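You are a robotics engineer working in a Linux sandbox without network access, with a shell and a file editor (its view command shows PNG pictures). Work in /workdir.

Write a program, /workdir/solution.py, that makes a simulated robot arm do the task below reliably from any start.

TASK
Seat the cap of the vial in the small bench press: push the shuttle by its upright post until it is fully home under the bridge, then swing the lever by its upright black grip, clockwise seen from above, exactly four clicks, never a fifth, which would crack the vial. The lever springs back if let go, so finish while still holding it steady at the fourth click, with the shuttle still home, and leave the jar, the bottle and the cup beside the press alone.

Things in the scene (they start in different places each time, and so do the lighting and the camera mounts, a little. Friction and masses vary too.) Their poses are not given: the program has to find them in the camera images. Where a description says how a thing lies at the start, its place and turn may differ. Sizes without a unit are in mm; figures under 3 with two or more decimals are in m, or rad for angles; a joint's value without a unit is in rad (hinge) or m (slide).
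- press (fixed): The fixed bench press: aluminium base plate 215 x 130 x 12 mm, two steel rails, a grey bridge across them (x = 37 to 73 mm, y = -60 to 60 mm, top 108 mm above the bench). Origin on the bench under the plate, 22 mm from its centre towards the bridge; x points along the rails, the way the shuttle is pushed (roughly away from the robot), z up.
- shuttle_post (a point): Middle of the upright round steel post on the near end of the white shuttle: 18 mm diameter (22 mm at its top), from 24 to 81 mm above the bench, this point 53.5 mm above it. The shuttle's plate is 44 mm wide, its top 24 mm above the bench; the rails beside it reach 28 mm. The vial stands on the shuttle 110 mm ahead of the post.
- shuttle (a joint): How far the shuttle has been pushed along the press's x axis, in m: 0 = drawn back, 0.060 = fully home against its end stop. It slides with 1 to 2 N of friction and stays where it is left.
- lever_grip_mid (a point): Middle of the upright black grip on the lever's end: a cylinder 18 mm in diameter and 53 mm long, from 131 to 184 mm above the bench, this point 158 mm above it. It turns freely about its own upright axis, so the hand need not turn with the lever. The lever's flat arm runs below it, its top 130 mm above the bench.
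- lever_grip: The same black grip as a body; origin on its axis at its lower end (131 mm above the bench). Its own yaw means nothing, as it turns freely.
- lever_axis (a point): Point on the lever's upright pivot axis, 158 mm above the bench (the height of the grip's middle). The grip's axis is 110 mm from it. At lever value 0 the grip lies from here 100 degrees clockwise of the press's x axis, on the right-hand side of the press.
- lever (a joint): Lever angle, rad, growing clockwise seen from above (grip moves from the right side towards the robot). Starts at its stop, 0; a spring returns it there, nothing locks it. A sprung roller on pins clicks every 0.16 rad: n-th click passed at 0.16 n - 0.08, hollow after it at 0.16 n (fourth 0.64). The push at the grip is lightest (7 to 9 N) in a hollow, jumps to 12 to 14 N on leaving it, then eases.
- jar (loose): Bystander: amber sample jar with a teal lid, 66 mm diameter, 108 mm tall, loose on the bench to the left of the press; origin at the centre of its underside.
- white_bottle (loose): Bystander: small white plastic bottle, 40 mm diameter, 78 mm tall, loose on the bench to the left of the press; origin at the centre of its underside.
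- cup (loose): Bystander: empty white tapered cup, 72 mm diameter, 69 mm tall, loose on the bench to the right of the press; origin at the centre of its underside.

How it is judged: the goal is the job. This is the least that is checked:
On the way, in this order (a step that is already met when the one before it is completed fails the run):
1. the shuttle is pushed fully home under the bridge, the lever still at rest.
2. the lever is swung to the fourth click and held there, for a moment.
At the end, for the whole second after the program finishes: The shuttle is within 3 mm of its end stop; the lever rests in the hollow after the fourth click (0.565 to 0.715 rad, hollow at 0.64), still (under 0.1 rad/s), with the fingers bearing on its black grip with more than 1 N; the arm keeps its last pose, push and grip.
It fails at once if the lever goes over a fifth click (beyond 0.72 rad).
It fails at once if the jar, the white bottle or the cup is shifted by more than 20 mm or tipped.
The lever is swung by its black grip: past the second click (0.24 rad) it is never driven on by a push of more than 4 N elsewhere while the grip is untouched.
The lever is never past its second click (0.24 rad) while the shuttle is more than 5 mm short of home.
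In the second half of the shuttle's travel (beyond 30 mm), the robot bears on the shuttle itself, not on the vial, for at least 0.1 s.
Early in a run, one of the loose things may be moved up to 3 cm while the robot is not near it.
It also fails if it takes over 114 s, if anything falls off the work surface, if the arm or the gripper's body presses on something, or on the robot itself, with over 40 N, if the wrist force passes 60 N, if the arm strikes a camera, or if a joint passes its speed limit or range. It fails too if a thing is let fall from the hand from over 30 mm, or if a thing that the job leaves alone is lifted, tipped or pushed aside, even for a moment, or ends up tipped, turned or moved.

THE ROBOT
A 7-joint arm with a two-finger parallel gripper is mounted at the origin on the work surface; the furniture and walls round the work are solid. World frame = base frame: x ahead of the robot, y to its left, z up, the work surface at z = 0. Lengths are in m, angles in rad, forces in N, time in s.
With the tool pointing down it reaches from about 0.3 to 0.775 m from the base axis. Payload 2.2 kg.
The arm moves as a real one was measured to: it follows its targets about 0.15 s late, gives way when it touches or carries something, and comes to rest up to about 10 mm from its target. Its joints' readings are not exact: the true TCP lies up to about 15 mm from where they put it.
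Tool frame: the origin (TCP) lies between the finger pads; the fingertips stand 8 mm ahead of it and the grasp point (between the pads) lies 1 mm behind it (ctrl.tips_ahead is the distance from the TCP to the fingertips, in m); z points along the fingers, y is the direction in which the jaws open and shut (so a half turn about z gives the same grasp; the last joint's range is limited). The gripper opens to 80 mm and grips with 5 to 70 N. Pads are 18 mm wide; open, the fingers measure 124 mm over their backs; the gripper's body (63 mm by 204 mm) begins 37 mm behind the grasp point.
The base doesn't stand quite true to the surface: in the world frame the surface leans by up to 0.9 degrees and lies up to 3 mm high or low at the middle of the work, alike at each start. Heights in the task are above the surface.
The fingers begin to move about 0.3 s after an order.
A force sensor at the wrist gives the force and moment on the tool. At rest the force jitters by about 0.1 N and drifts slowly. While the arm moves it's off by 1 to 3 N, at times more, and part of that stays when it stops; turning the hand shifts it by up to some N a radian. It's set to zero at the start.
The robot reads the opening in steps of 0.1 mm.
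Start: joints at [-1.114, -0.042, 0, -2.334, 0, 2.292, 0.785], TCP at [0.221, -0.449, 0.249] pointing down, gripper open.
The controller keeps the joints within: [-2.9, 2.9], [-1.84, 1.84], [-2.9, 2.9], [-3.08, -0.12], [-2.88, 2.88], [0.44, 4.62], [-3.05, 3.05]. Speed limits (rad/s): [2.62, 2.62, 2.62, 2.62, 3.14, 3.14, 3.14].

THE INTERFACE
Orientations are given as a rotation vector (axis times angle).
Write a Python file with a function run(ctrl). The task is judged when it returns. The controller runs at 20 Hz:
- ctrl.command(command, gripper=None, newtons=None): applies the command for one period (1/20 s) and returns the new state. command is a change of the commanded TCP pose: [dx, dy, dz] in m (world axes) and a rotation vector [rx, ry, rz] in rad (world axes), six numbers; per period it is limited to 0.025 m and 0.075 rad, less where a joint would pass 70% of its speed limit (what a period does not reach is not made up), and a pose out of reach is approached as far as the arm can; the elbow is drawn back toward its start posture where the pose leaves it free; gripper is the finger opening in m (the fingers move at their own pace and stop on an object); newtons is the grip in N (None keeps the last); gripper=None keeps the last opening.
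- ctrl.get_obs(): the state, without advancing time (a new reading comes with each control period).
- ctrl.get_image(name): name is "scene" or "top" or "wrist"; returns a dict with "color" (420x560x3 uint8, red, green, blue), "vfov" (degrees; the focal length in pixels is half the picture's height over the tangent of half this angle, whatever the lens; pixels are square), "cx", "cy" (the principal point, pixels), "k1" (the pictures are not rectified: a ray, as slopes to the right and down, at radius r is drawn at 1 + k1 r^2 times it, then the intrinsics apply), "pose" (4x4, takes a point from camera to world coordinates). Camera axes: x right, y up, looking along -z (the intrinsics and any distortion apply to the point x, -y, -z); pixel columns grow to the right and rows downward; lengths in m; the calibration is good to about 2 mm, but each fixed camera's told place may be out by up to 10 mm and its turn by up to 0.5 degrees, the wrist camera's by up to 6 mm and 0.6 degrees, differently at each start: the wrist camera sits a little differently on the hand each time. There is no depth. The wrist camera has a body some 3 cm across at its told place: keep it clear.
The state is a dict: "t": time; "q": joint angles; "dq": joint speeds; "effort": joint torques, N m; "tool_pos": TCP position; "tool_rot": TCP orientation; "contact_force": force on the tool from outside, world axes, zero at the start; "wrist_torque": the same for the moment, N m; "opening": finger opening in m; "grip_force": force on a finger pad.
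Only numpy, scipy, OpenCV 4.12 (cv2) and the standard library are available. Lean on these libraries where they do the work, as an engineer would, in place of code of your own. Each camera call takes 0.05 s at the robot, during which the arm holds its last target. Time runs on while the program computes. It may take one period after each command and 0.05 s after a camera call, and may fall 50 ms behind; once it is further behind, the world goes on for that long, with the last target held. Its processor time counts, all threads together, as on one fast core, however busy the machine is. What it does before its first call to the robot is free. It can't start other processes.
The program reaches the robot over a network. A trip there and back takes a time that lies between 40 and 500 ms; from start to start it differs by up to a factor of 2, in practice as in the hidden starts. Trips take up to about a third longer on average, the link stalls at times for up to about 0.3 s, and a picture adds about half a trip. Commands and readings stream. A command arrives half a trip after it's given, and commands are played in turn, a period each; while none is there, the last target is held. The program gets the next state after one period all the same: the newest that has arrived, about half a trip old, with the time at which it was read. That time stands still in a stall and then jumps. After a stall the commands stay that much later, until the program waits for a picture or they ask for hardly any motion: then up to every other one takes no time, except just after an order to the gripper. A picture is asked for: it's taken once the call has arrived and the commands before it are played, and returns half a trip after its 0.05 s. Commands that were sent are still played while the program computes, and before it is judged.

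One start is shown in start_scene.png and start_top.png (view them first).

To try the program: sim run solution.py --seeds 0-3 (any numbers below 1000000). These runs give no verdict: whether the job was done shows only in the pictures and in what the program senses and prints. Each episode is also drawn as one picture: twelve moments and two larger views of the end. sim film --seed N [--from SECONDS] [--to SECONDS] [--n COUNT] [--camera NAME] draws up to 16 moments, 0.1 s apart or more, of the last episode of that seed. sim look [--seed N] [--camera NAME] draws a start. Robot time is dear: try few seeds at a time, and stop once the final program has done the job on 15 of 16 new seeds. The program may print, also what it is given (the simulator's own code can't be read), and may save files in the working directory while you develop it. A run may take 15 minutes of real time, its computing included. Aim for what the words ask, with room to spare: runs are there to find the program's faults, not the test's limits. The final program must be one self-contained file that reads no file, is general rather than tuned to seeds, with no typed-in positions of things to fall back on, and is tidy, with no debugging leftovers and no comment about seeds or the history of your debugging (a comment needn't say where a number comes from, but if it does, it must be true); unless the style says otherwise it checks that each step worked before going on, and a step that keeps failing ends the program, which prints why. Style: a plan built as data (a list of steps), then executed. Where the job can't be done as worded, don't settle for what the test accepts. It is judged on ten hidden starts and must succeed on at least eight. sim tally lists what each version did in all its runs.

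View /workdir/start_scene.png

View /workdir/start_top.png

```bash
cd /workdir; ls -la; sim --help; sim run --help; sim look --help; sim film --help; nproc; python3 -c "import cv2,scipy,numpy;print(cv2.__version__,scipy.__version__,numpy.__version__)"
```

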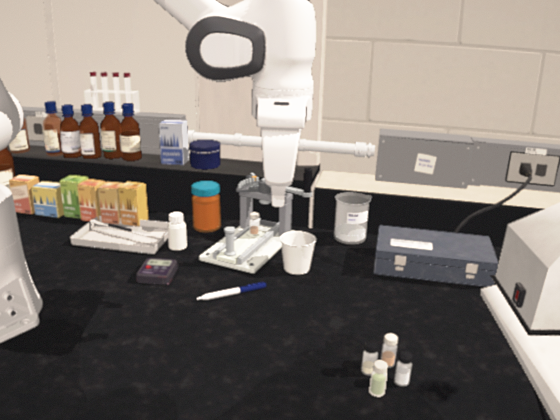

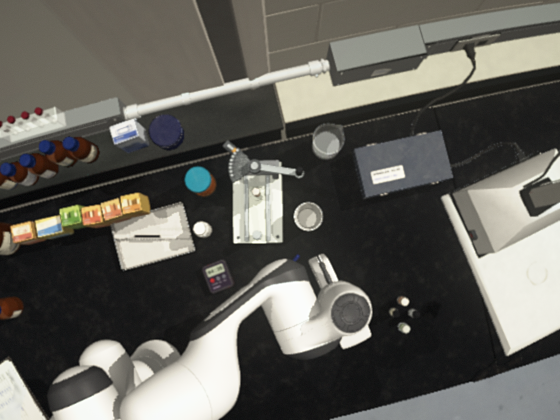

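```text
total 656
drwxr-xr-x  3 agent agent   4096 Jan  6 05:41 .
drwxr-xr-x 23 root  root    4096 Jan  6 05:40 ..
drwxr-xr-x  2 agent agent   4096 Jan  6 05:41 pics
-rw-r--r--  1 agent agent 324308 Jan  1  1970 start_scene.png
-rw-r--r--  1 agent agent 329541 Jan  1  1970 start_top.png
usage: sim [-h] {run,look,film,tally} ...

positional arguments:
  {run,look,film,tally}

options:
  -h, --help            show this help message and exit
usage: sim run [-h] [--seeds SEEDS] [--film] program

positional arguments:
  program

options:
  -h, --help     show this help message and exit
  --seeds SEEDS
  --film
usage: sim look [-h] [--seed SEED] [--camera CAMERA]

options:
  -h, --help       show this help message and exit
  --seed SEED
  --camera CAMERA
usage: sim film [-h] [--seed SEED] [--from START] [--to STOP] [--n N]
                [--camera CAMERA]

options:
  -h, --help       show this help message and exit
  --seed SEED
  --from START
  --to STOP
  --n N
  --camera CAMERA
4
4.12.0 1.16.1 2.3.5
```

```bash
cd /workdir; ls pics; for s in 1 2 3; do sim look --seed $s --camera top; done; sim look --seed 1 --camera wrist; ls -la . pics
cat > p0.py <<'E'
import numpy as np, cv2, pickle, time, os
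def run(ctrl):
    o=ctrl.get_obs(); print(o, ctrl.tips_ahead, [a for a in dir(ctrl) if not a.startswith('_')])
    d={}
    for n in ('scene','top','wrist'):
        im=ctrl.get_image(n); d[n]=im
        print(n,{k:v for k,v in im.items() if k!='color'}, ctrl.get_obs()['t'])
    k=len([f for f in os.listdir('/workdir/d') if f.startswith('s')])
    pickle.dump(d,open('/workdir/d/s%d_%d.pk'%(k,int(abs(d['top']['pose'][0,3])*1e6)%1000),'wb'))
E
mkdir -p d; sim run p0.py --seeds 0-1; ls d pics
```

```text
picture: /workdir/pics/look_1.png
picture: /workdir/pics/look_2.png
picture: /workdir/pics/look_3.png
picture: /workdir/pics/look_4.png
.:
total 656
drwxr-xr-x  3 agent agent   4096 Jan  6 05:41 .
drwxr-xr-x 23 root  root    4096 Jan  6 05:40 ..
drwxr-xr-x  2 agent agent   4096 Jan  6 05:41 pics
-rw-r--r--  1 agent agent 324308 Jan  1  1970 start_scene.png
-rw-r--r--  1 agent agent 329541 Jan  1  1970 start_top.png

pics:
total 1312
drwxr-xr-x 2 agent agent   4096 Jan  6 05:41 .
drwxr-xr-x 3 agent agent   4096 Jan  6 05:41 ..
-rw-r--r-- 1 agent agent 338118 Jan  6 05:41 look_1.png
-rw-r--r-- 1 agent agent 339763 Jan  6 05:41 look_2.png
-rw-r--r-- 1 agent agent 333894 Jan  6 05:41 look_3.png
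-rw-r--r-- 1 agent agent 317845 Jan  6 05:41 look_4.png
seed 0: ran (3.36 s)
  peaks (forces smoothed over 0.04 s; joint_speed as a share of its limit): {'wrist_N': 0.05, 'joint_speed': 0.0}
  printed:
    {'t': 0.0, 'q': array([-1.11410927e+00, -4.22954602e-02,  1.17645344e-04, -2.33621741e+00,
           -5.08236279e-08,  2.29235105e+00,  7.85417598e-01]), 'dq': array([-0.00133981, -0.00037312, -0.0008237 , -0.0006534 ,  0.00046993,
            0.00189564,  0.00023239]), 'effort': array([  0.3276505 , -26.90544684,   0.31334729,  21.11653877,
             0.46257652,   2.3831345 ,   0.04802308]), 'tool_pos': array([ 0.22019968, -0.44803913,  0.24861657]), 'tool_rot': array([-2.66601268e+00,  1.66035723e+00,  2.09820125e-03]), 'contact_force': array([0., 0., 0.]), 'wrist_torque': array([-0.00266473, -0.00172365, -0.00400818]), 'grip_force': 0.0, 'opening': 0.08054599999999999} 0.008 ['MotionError', 'command', 'get_image', 'get_obs', 'tips_ahead']
    scene {'vfov': 43.727911531837215, 'cx': 276.90881139103845, 'cy': 204.54737681183443, 'k1': -0.14157093645654872, 'pose': array([[ 0.45990502,  0.33751575, -0.8213224 , -0.46660904],
           [-0.88708989,  0.13350937, -0.44186738, -0.81002225],
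           [-0.03948297,  0.93180382,  0.36080844,  0.50183435],
           [ 0.        ,  0.        ,  0.        ,  1.        ]])} 0.4917
    top {'vfov': 42.32615010548108, 'cx': 275.7051966372965, 'cy': 214.5348151867958, 'k1': -0.2054889174685579, 'pose': array([[-1.40240634e-04,  9.98334790e-01, -5.76855877e-02,
             3.59131978e-01],
           [-9.99998326e-01, -3.47528296e-05,  1.82966742e-03,
            -3.00936084e-01],
           [ 1.82461591e-03,  5.76857477e-02,  9.98333123e-01,
             1.43135707e+00],
           [ 0.00000000e+00,  0.00000000e+00,  0.00000000e+00,
             1.00000000e+00]])} 1.1583
    wrist {'vfov': 49.465278189404714, 'cx': 285.18339791344545, 'cy': 212.50056437897737, 'k1': 0.02593207204471064, 'pose': array([[-8.97644765e-01,  4.12457380e-01,  1.55282921e-01,
             2.47731652e-01],
           [-4.40719567e-01, -8.39782259e-01, -3.17067848e-01,
            -5.18965952e-01],
           [-3.73131710e-04, -3.53050516e-01,  9.35604187e-01,
             3.32733696e-01],
           [ 0.00000000e+00,  0.00000000e+00,  0.00000000e+00,
             1.00000000e+00]])} 1.7917
seed 1: ran (3.23 s)
  peaks (forces smoothed over 0.04 s; joint_speed as a share of its limit): {'wrist_N': 0.05, 'joint_speed': 0.0}
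  printed:
    {'t': 0.0, 'q': array([-1.11409806e+00, -4.22851901e-02,  1.02017078e-04, -2.33622856e+00,
            3.11483549e-06,  2.29238069e+00,  7.85395448e-01]), 'dq': array([-0.00114332,  0.00012588,  0.00173984,  0.000509  ,  0.0006386 ,
            0.00087573,  0.00061734]), 'effort': array([  0.32899525, -26.89544062,   0.31815765,  21.12845006,
             0.47148993,   2.38697759,   0.0478664 ]), 'tool_pos': array([ 0.22019844, -0.44804074,  0.24860924]), 'tool_rot': array([-2.66602716e+00,  1.66033730e+00,  2.08471108e-03]), 'contact_force': array([0., 0., 0.]), 'wrist_torque': array([ 0.00395531, -0.00904958,  0.00267741]), 'grip_force': 0.0, 'opening': 0.08054599999999999} 0.008 ['MotionError', 'command', 'get_image', 'get_obs', 'tips_ahead']
    scene {'vfov': 43.727911531837215, 'cx': 276.90881139103845, 'cy': 204.54737681183443, 'k1': -0.14157093645654872, 'pose': array([[ 0.47142281,  0.32145044, -0.82123696, -0.44872544],
           [-0.88183178,  0.15962749, -0.44372489, -0.79046975],
           [-0.01154357,  0.93337489,  0.35871725,  0.50041278],
           [ 0.        ,  0.        ,  0.        ,  1.        ]])} 0.4667
    top {'vfov': 42.32615010548108, 'cx': 275.7051966372965, 'cy': 214.5348151867958, 'k1': -0.2054889174685579, 'pose': array([[-0.01910661,  0.99925738, -0.0334607 ,  0.35385511],
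           [-0.99981014, -0.01896778,  0.00446157, -0.31012103],
           [ 0.00382358,  0.03353959,  0.99943008,  1.42377516],
           [ 0.        ,  0.        ,  0.        ,  1.        ]])} 1.025
    wrist {'vfov': 49.465278189404714, 'cx': 285.18339791344545, 'cy': 212.50056437897737, 'k1': 0.02593207204471064, 'pose': array([[-8.97644882e-01,  4.12457215e-01,  1.55282681e-01,
             2.47731700e-01],
           [-4.40719328e-01, -8.39782421e-01, -3.17067751e-01,
            -5.18965591e-01],
           [-3.73215307e-04, -3.53050323e-01,  9.35604259e-01,
             3.32730039e-01],
           [ 0.00000000e+00,  0.00000000e+00,  0.00000000e+00,
             1.00000000e+00]])} 1.625
2 run
d:
s0_855.pk
s1_131.pk

pics:
look_1.png
look_2.png
look_3.png
look_4.png
```

```bash
cd /workdir; python3 -c "
import cv2,numpy as np
a=[cv2.imread('pics/look_%d.png'%i) for i in (1,2,3,4)]
cv2.imwrite('m.png',np.vstack([np.hstack(a[:2]),np.hstack(a[2:])]))
b=[cv2.resize(x[110:290,170:350],None,fx=4,fy=4,interpolation=cv2.INTER_CUBIC) for x in [cv2.imread('start_top.png')]+a[:3]]
cv2.imwrite('m2.png',np.vstack([np.hstack(b[:2]),np.hstack(b[2:])]))
cv2.imwrite('m3.png',cv2.resize(cv2.imread('start_scene.png')[150:300,160:360],None,fx=6,fy=6,interpolation=cv2.INTER_CUBIC))
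"
```

View /workdir/m.png

View /workdir/m2.png

View /workdir/m3.png

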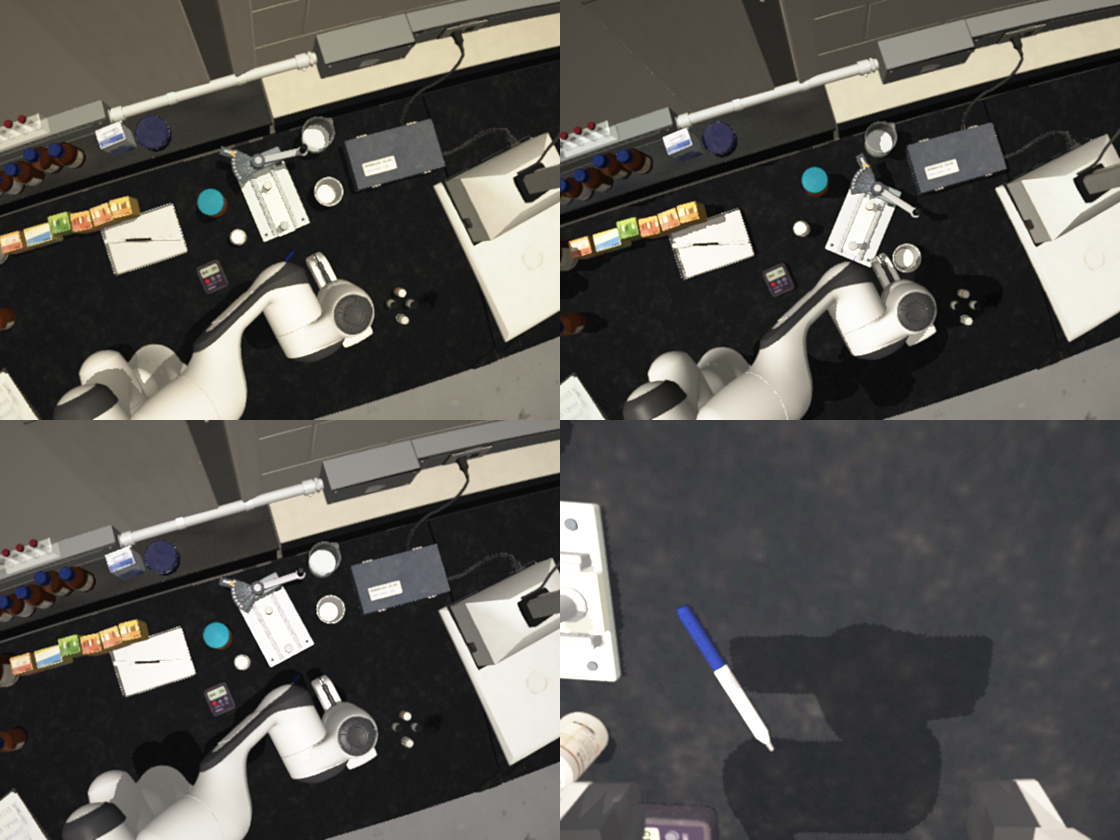

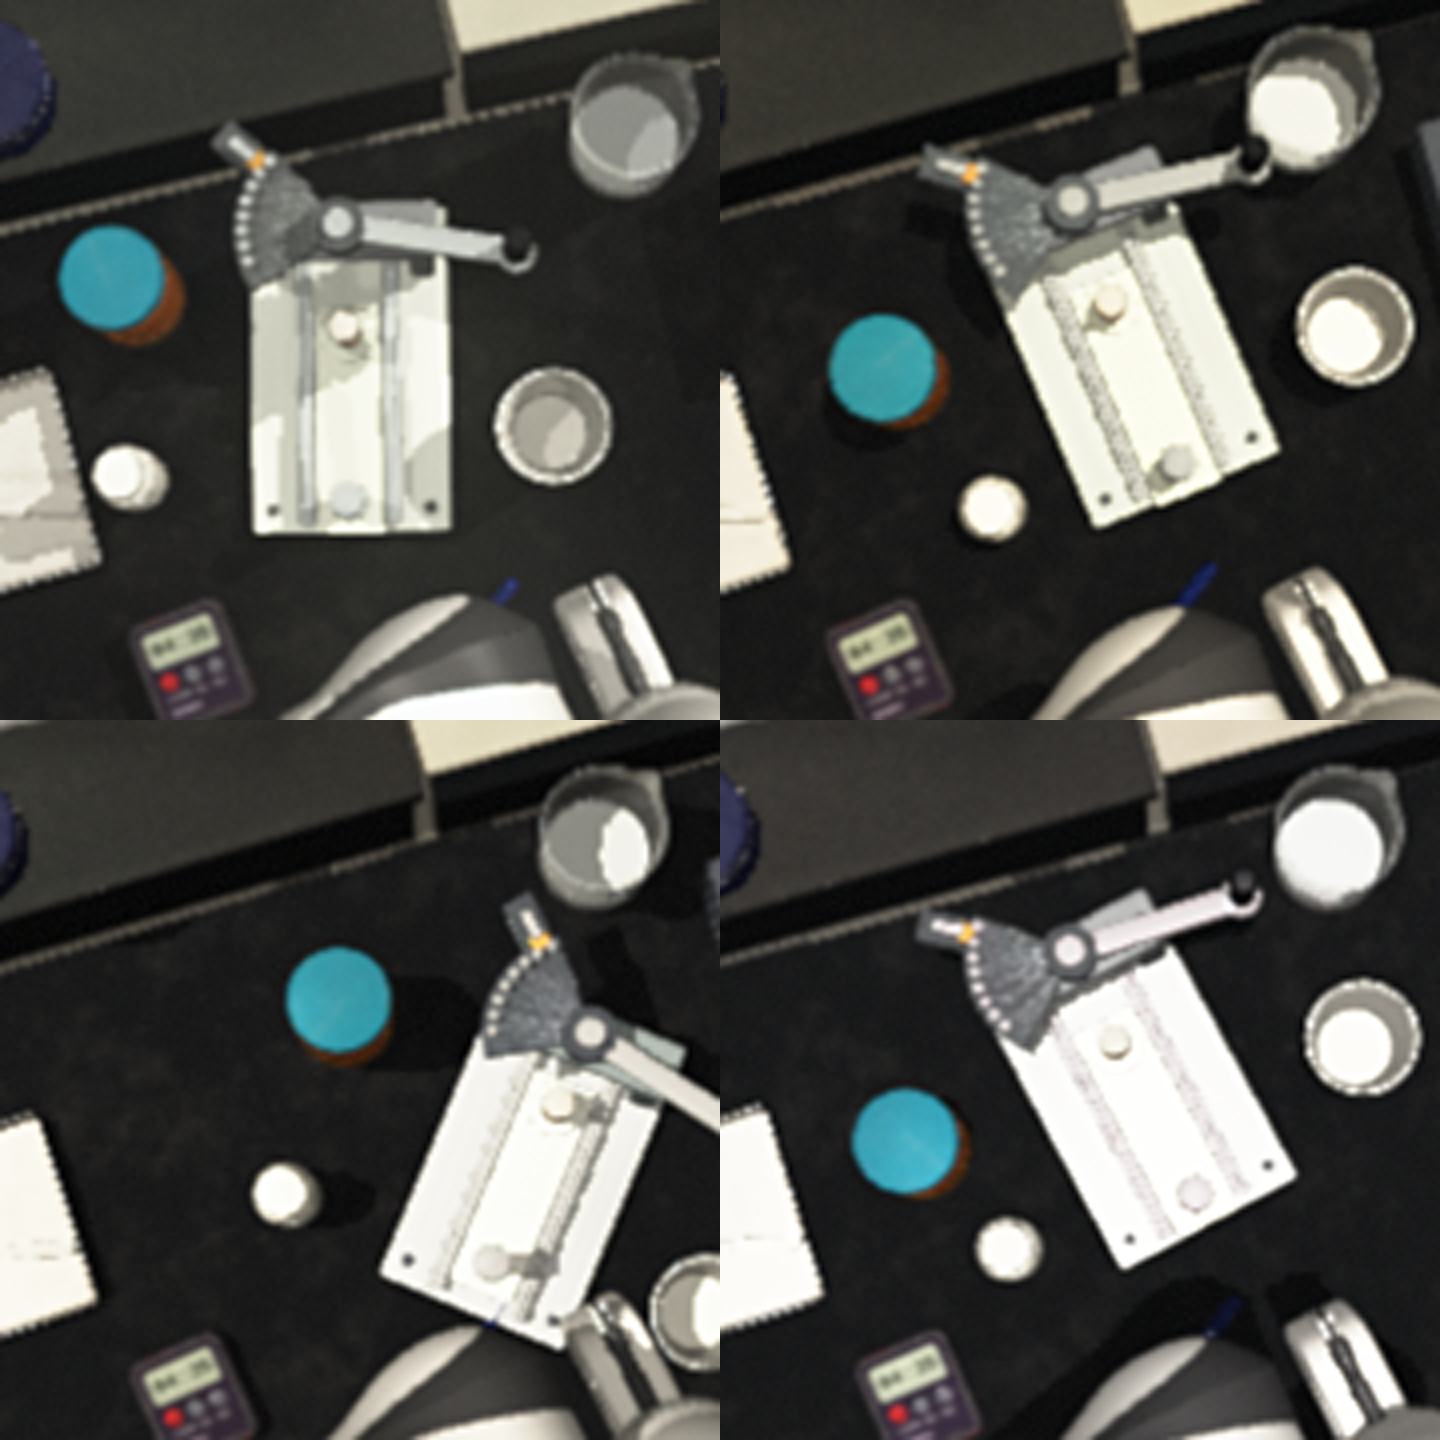

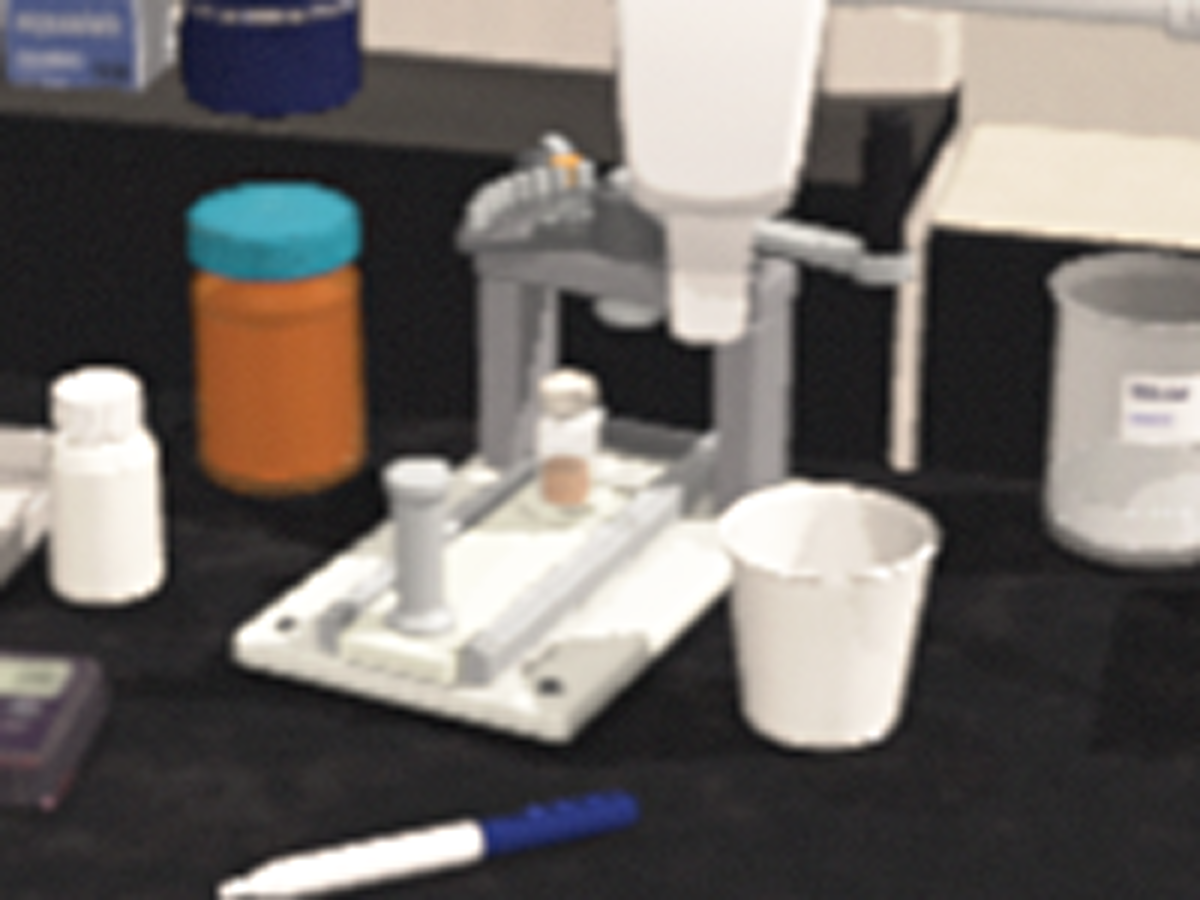

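```bash
cd /workdir; cat > base.py <<'E'
import numpy as np, cv2, pickle
from scipy.spatial.transform import Rotation as Rot
from scipy.optimize import least_squares

def project(im, pts, pose=None):
    pose = im['pose'] if pose is None else pose
    c = (np.asarray(pts, float) - pose[:3, 3]) @ pose[:3, :3]
    s = np.stack([c[..., 0], -c[..., 1]], -1) / -c[..., 2:]
    s = s * (1 + im['k1'] * (s ** 2).sum(-1, keepdims=True))
    f = im['color'].shape[0] / 2 / np.tan(np.radians(im['vfov']) / 2)
    return s * f + [im['cx'], im['cy']]

def rz(a): return Rot.from_euler('z', a).as_matrix()

def coarse(im):
    res=0.003
    xs=np.arange(0.1,0.9,res); ys=np.arange(-0.75,0.45,res)
    X,Y=np.meshgrid(xs,ys,indexing='ij')
    uv=project(im,np.stack([X,Y,np.full_like(X,0.012)],-1)).astype(np.float32)
    g=cv2.remap(im['color'].min(2),uv[...,0],uv[...,1],cv2.INTER_LINEAR).astype(np.float32)
    b=np.clip((g-60)/60,0,1)
    k=np.arange(-55,56)*res
    A,B=np.meshgrid(k,k,indexing='ij')
    out=[]
    for yaw in np.radians(np.arange(-70,71,2.5)):
        u=A*np.cos(yaw)+B*np.sin(yaw); v=-A*np.sin(yaw)+B*np.cos(yaw)
        ins=(u>-0.1295)&(u<0.0)&(abs(v)<0.065)
        ring=(u>-0.1295-0.015)&(u<0.0)&(abs(v)<0.08)&~ins
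        rim=ins&((u<-0.1295+0.015)|(abs(v)>0.05))
        K=(0.5*ins/ins.sum()+0.5*rim/rim.sum()-ring/ring.sum()).astype(np.float32)
        s=cv2.filter2D(b,-1,K,borderType=cv2.BORDER_CONSTANT)
        i=np.unravel_index(s.argmax(),s.shape)
        out.append((s[i],xs[i[0]],ys[i[1]],yaw))
    out.sort(reverse=True)
    sec=[o for o in out if np.hypot(o[1]-out[0][1],o[2]-out[0][2])>0.1][:1]
    return out[0],sec

def down(yaw,tilt=0):
    return Rot.from_euler('z',yaw)*Rot.from_euler('y',-tilt)*Rot.from_euler('x',np.pi)

class Arm:
    def __init__(s,ctrl):
        s.c=ctrl; s.o=ctrl.get_obs(); s.p=s.o['tool_pos'].copy(); s.r=Rot.from_rotvec(s.o['tool_rot']); s.log=[]
    def step(s,p=None,r=None,**k):
        p=s.p if p is None else p; r=s.r if r is None else r
        s.o=s.c.command(np.r_[p-s.p,(r*s.r.inv()).as_rotvec()],**k); s.p=np.array(p); s.r=r
        s.log.append(dict(s.o,cp=s.p,cr=s.r.as_rotvec()))
    def wait(s,t,**k):
        for _ in range(round(t*20)): s.step(**k)
    def move(s,p,r=None,v=0.15,w=0.7):
        r=s.r if r is None else r
        p0,r0=s.p,s.r; d=(r*r0.inv()).as_rotvec()
        n=int(20*1.5*max(np.linalg.norm(p-p0)/v,np.linalg.norm(d)/w,0.3))
        for i in range(1,n+1):
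            a=i/n; a=a*a*(3-2*a)
            s.step(p0+a*(p-p0),Rot.from_rotvec(a*d)*r0)
E
cat > body1.py <<'E'
def run(ctrl):
    top=ctrl.get_image('top'); (sc,x,y,yaw),sec=coarse(top); print(sc,x,y,yaw,sec)
    a=Arm(ctrl); O=np.array([x,y,0]); R=rz(yaw); views=[]
    a.move(a.p+[0,0,0.04])
    for p,dy,tilt,op in [((0.02,0,0.29),0,0,0.08),((0.0,0.02,0.29),1.4,0,0.08),((-0.01,-0.03,0.29),-1.2,0,0.08),((-0.06,0,0.20),0,0.3,0.0),((0.036,-0.108,0.24),1.1,0,0.05)]:
        if op==0.05: a.move(a.p+[0,0,0.06])
        a.step(gripper=op)
        a.move(O+R@p,down(yaw+dy,tilt)) if abs(dy+1.2)>0.01 else (a.move(a.p,down(yaw)),a.move(O+R@p,down(yaw+dy,tilt)))
        a.wait(1.0)
        im=ctrl.get_image('wrist'); a.step(); im['obs']=a.o; views.append(im)
        print(a.o['t'],np.round(a.o['tool_pos']-a.p,4),np.round((Rot.from_rotvec(a.o['tool_rot'])*a.r.inv()).as_rotvec(),4),np.round(a.o['contact_force'],1),np.round(a.o['q'],2))
    pickle.dump(dict(top=top,views=views,c=(x,y,yaw),log=a.log,top2=ctrl.get_image('top'),scene2=ctrl.get_image('scene')),open('/workdir/d/v_%d.pk'%(x*1000+abs(yaw)*1e5),'wb'))
E
python3 -c "
from base import *
import glob,time
for f in glob.glob('d/s*.pk'):
    t=time.time();print(coarse(pickle.load(open(f,'rb'))['top']),time.time()-t)
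"
```

```text
((np.float32(0.9158578), np.float64(0.4720000000000003), np.float64(-0.2969999999999996), np.float64(0.39269908169872414)), [(np.float32(0.87286), np.float64(0.3490000000000002), np.float64(0.009000000000000674), np.float64(-1.2217304763960306))]) 0.2621877193450928
((np.float32(0.87905157), np.float64(0.4660000000000003), np.float64(-0.3119999999999996), np.float64(0.04363323129985824)), [(np.float32(0.86726135), np.float64(0.3640000000000002), np.float64(6.661338147750939e-16), np.float64(-1.2217304763960306))]) 0.24701619148254395
```

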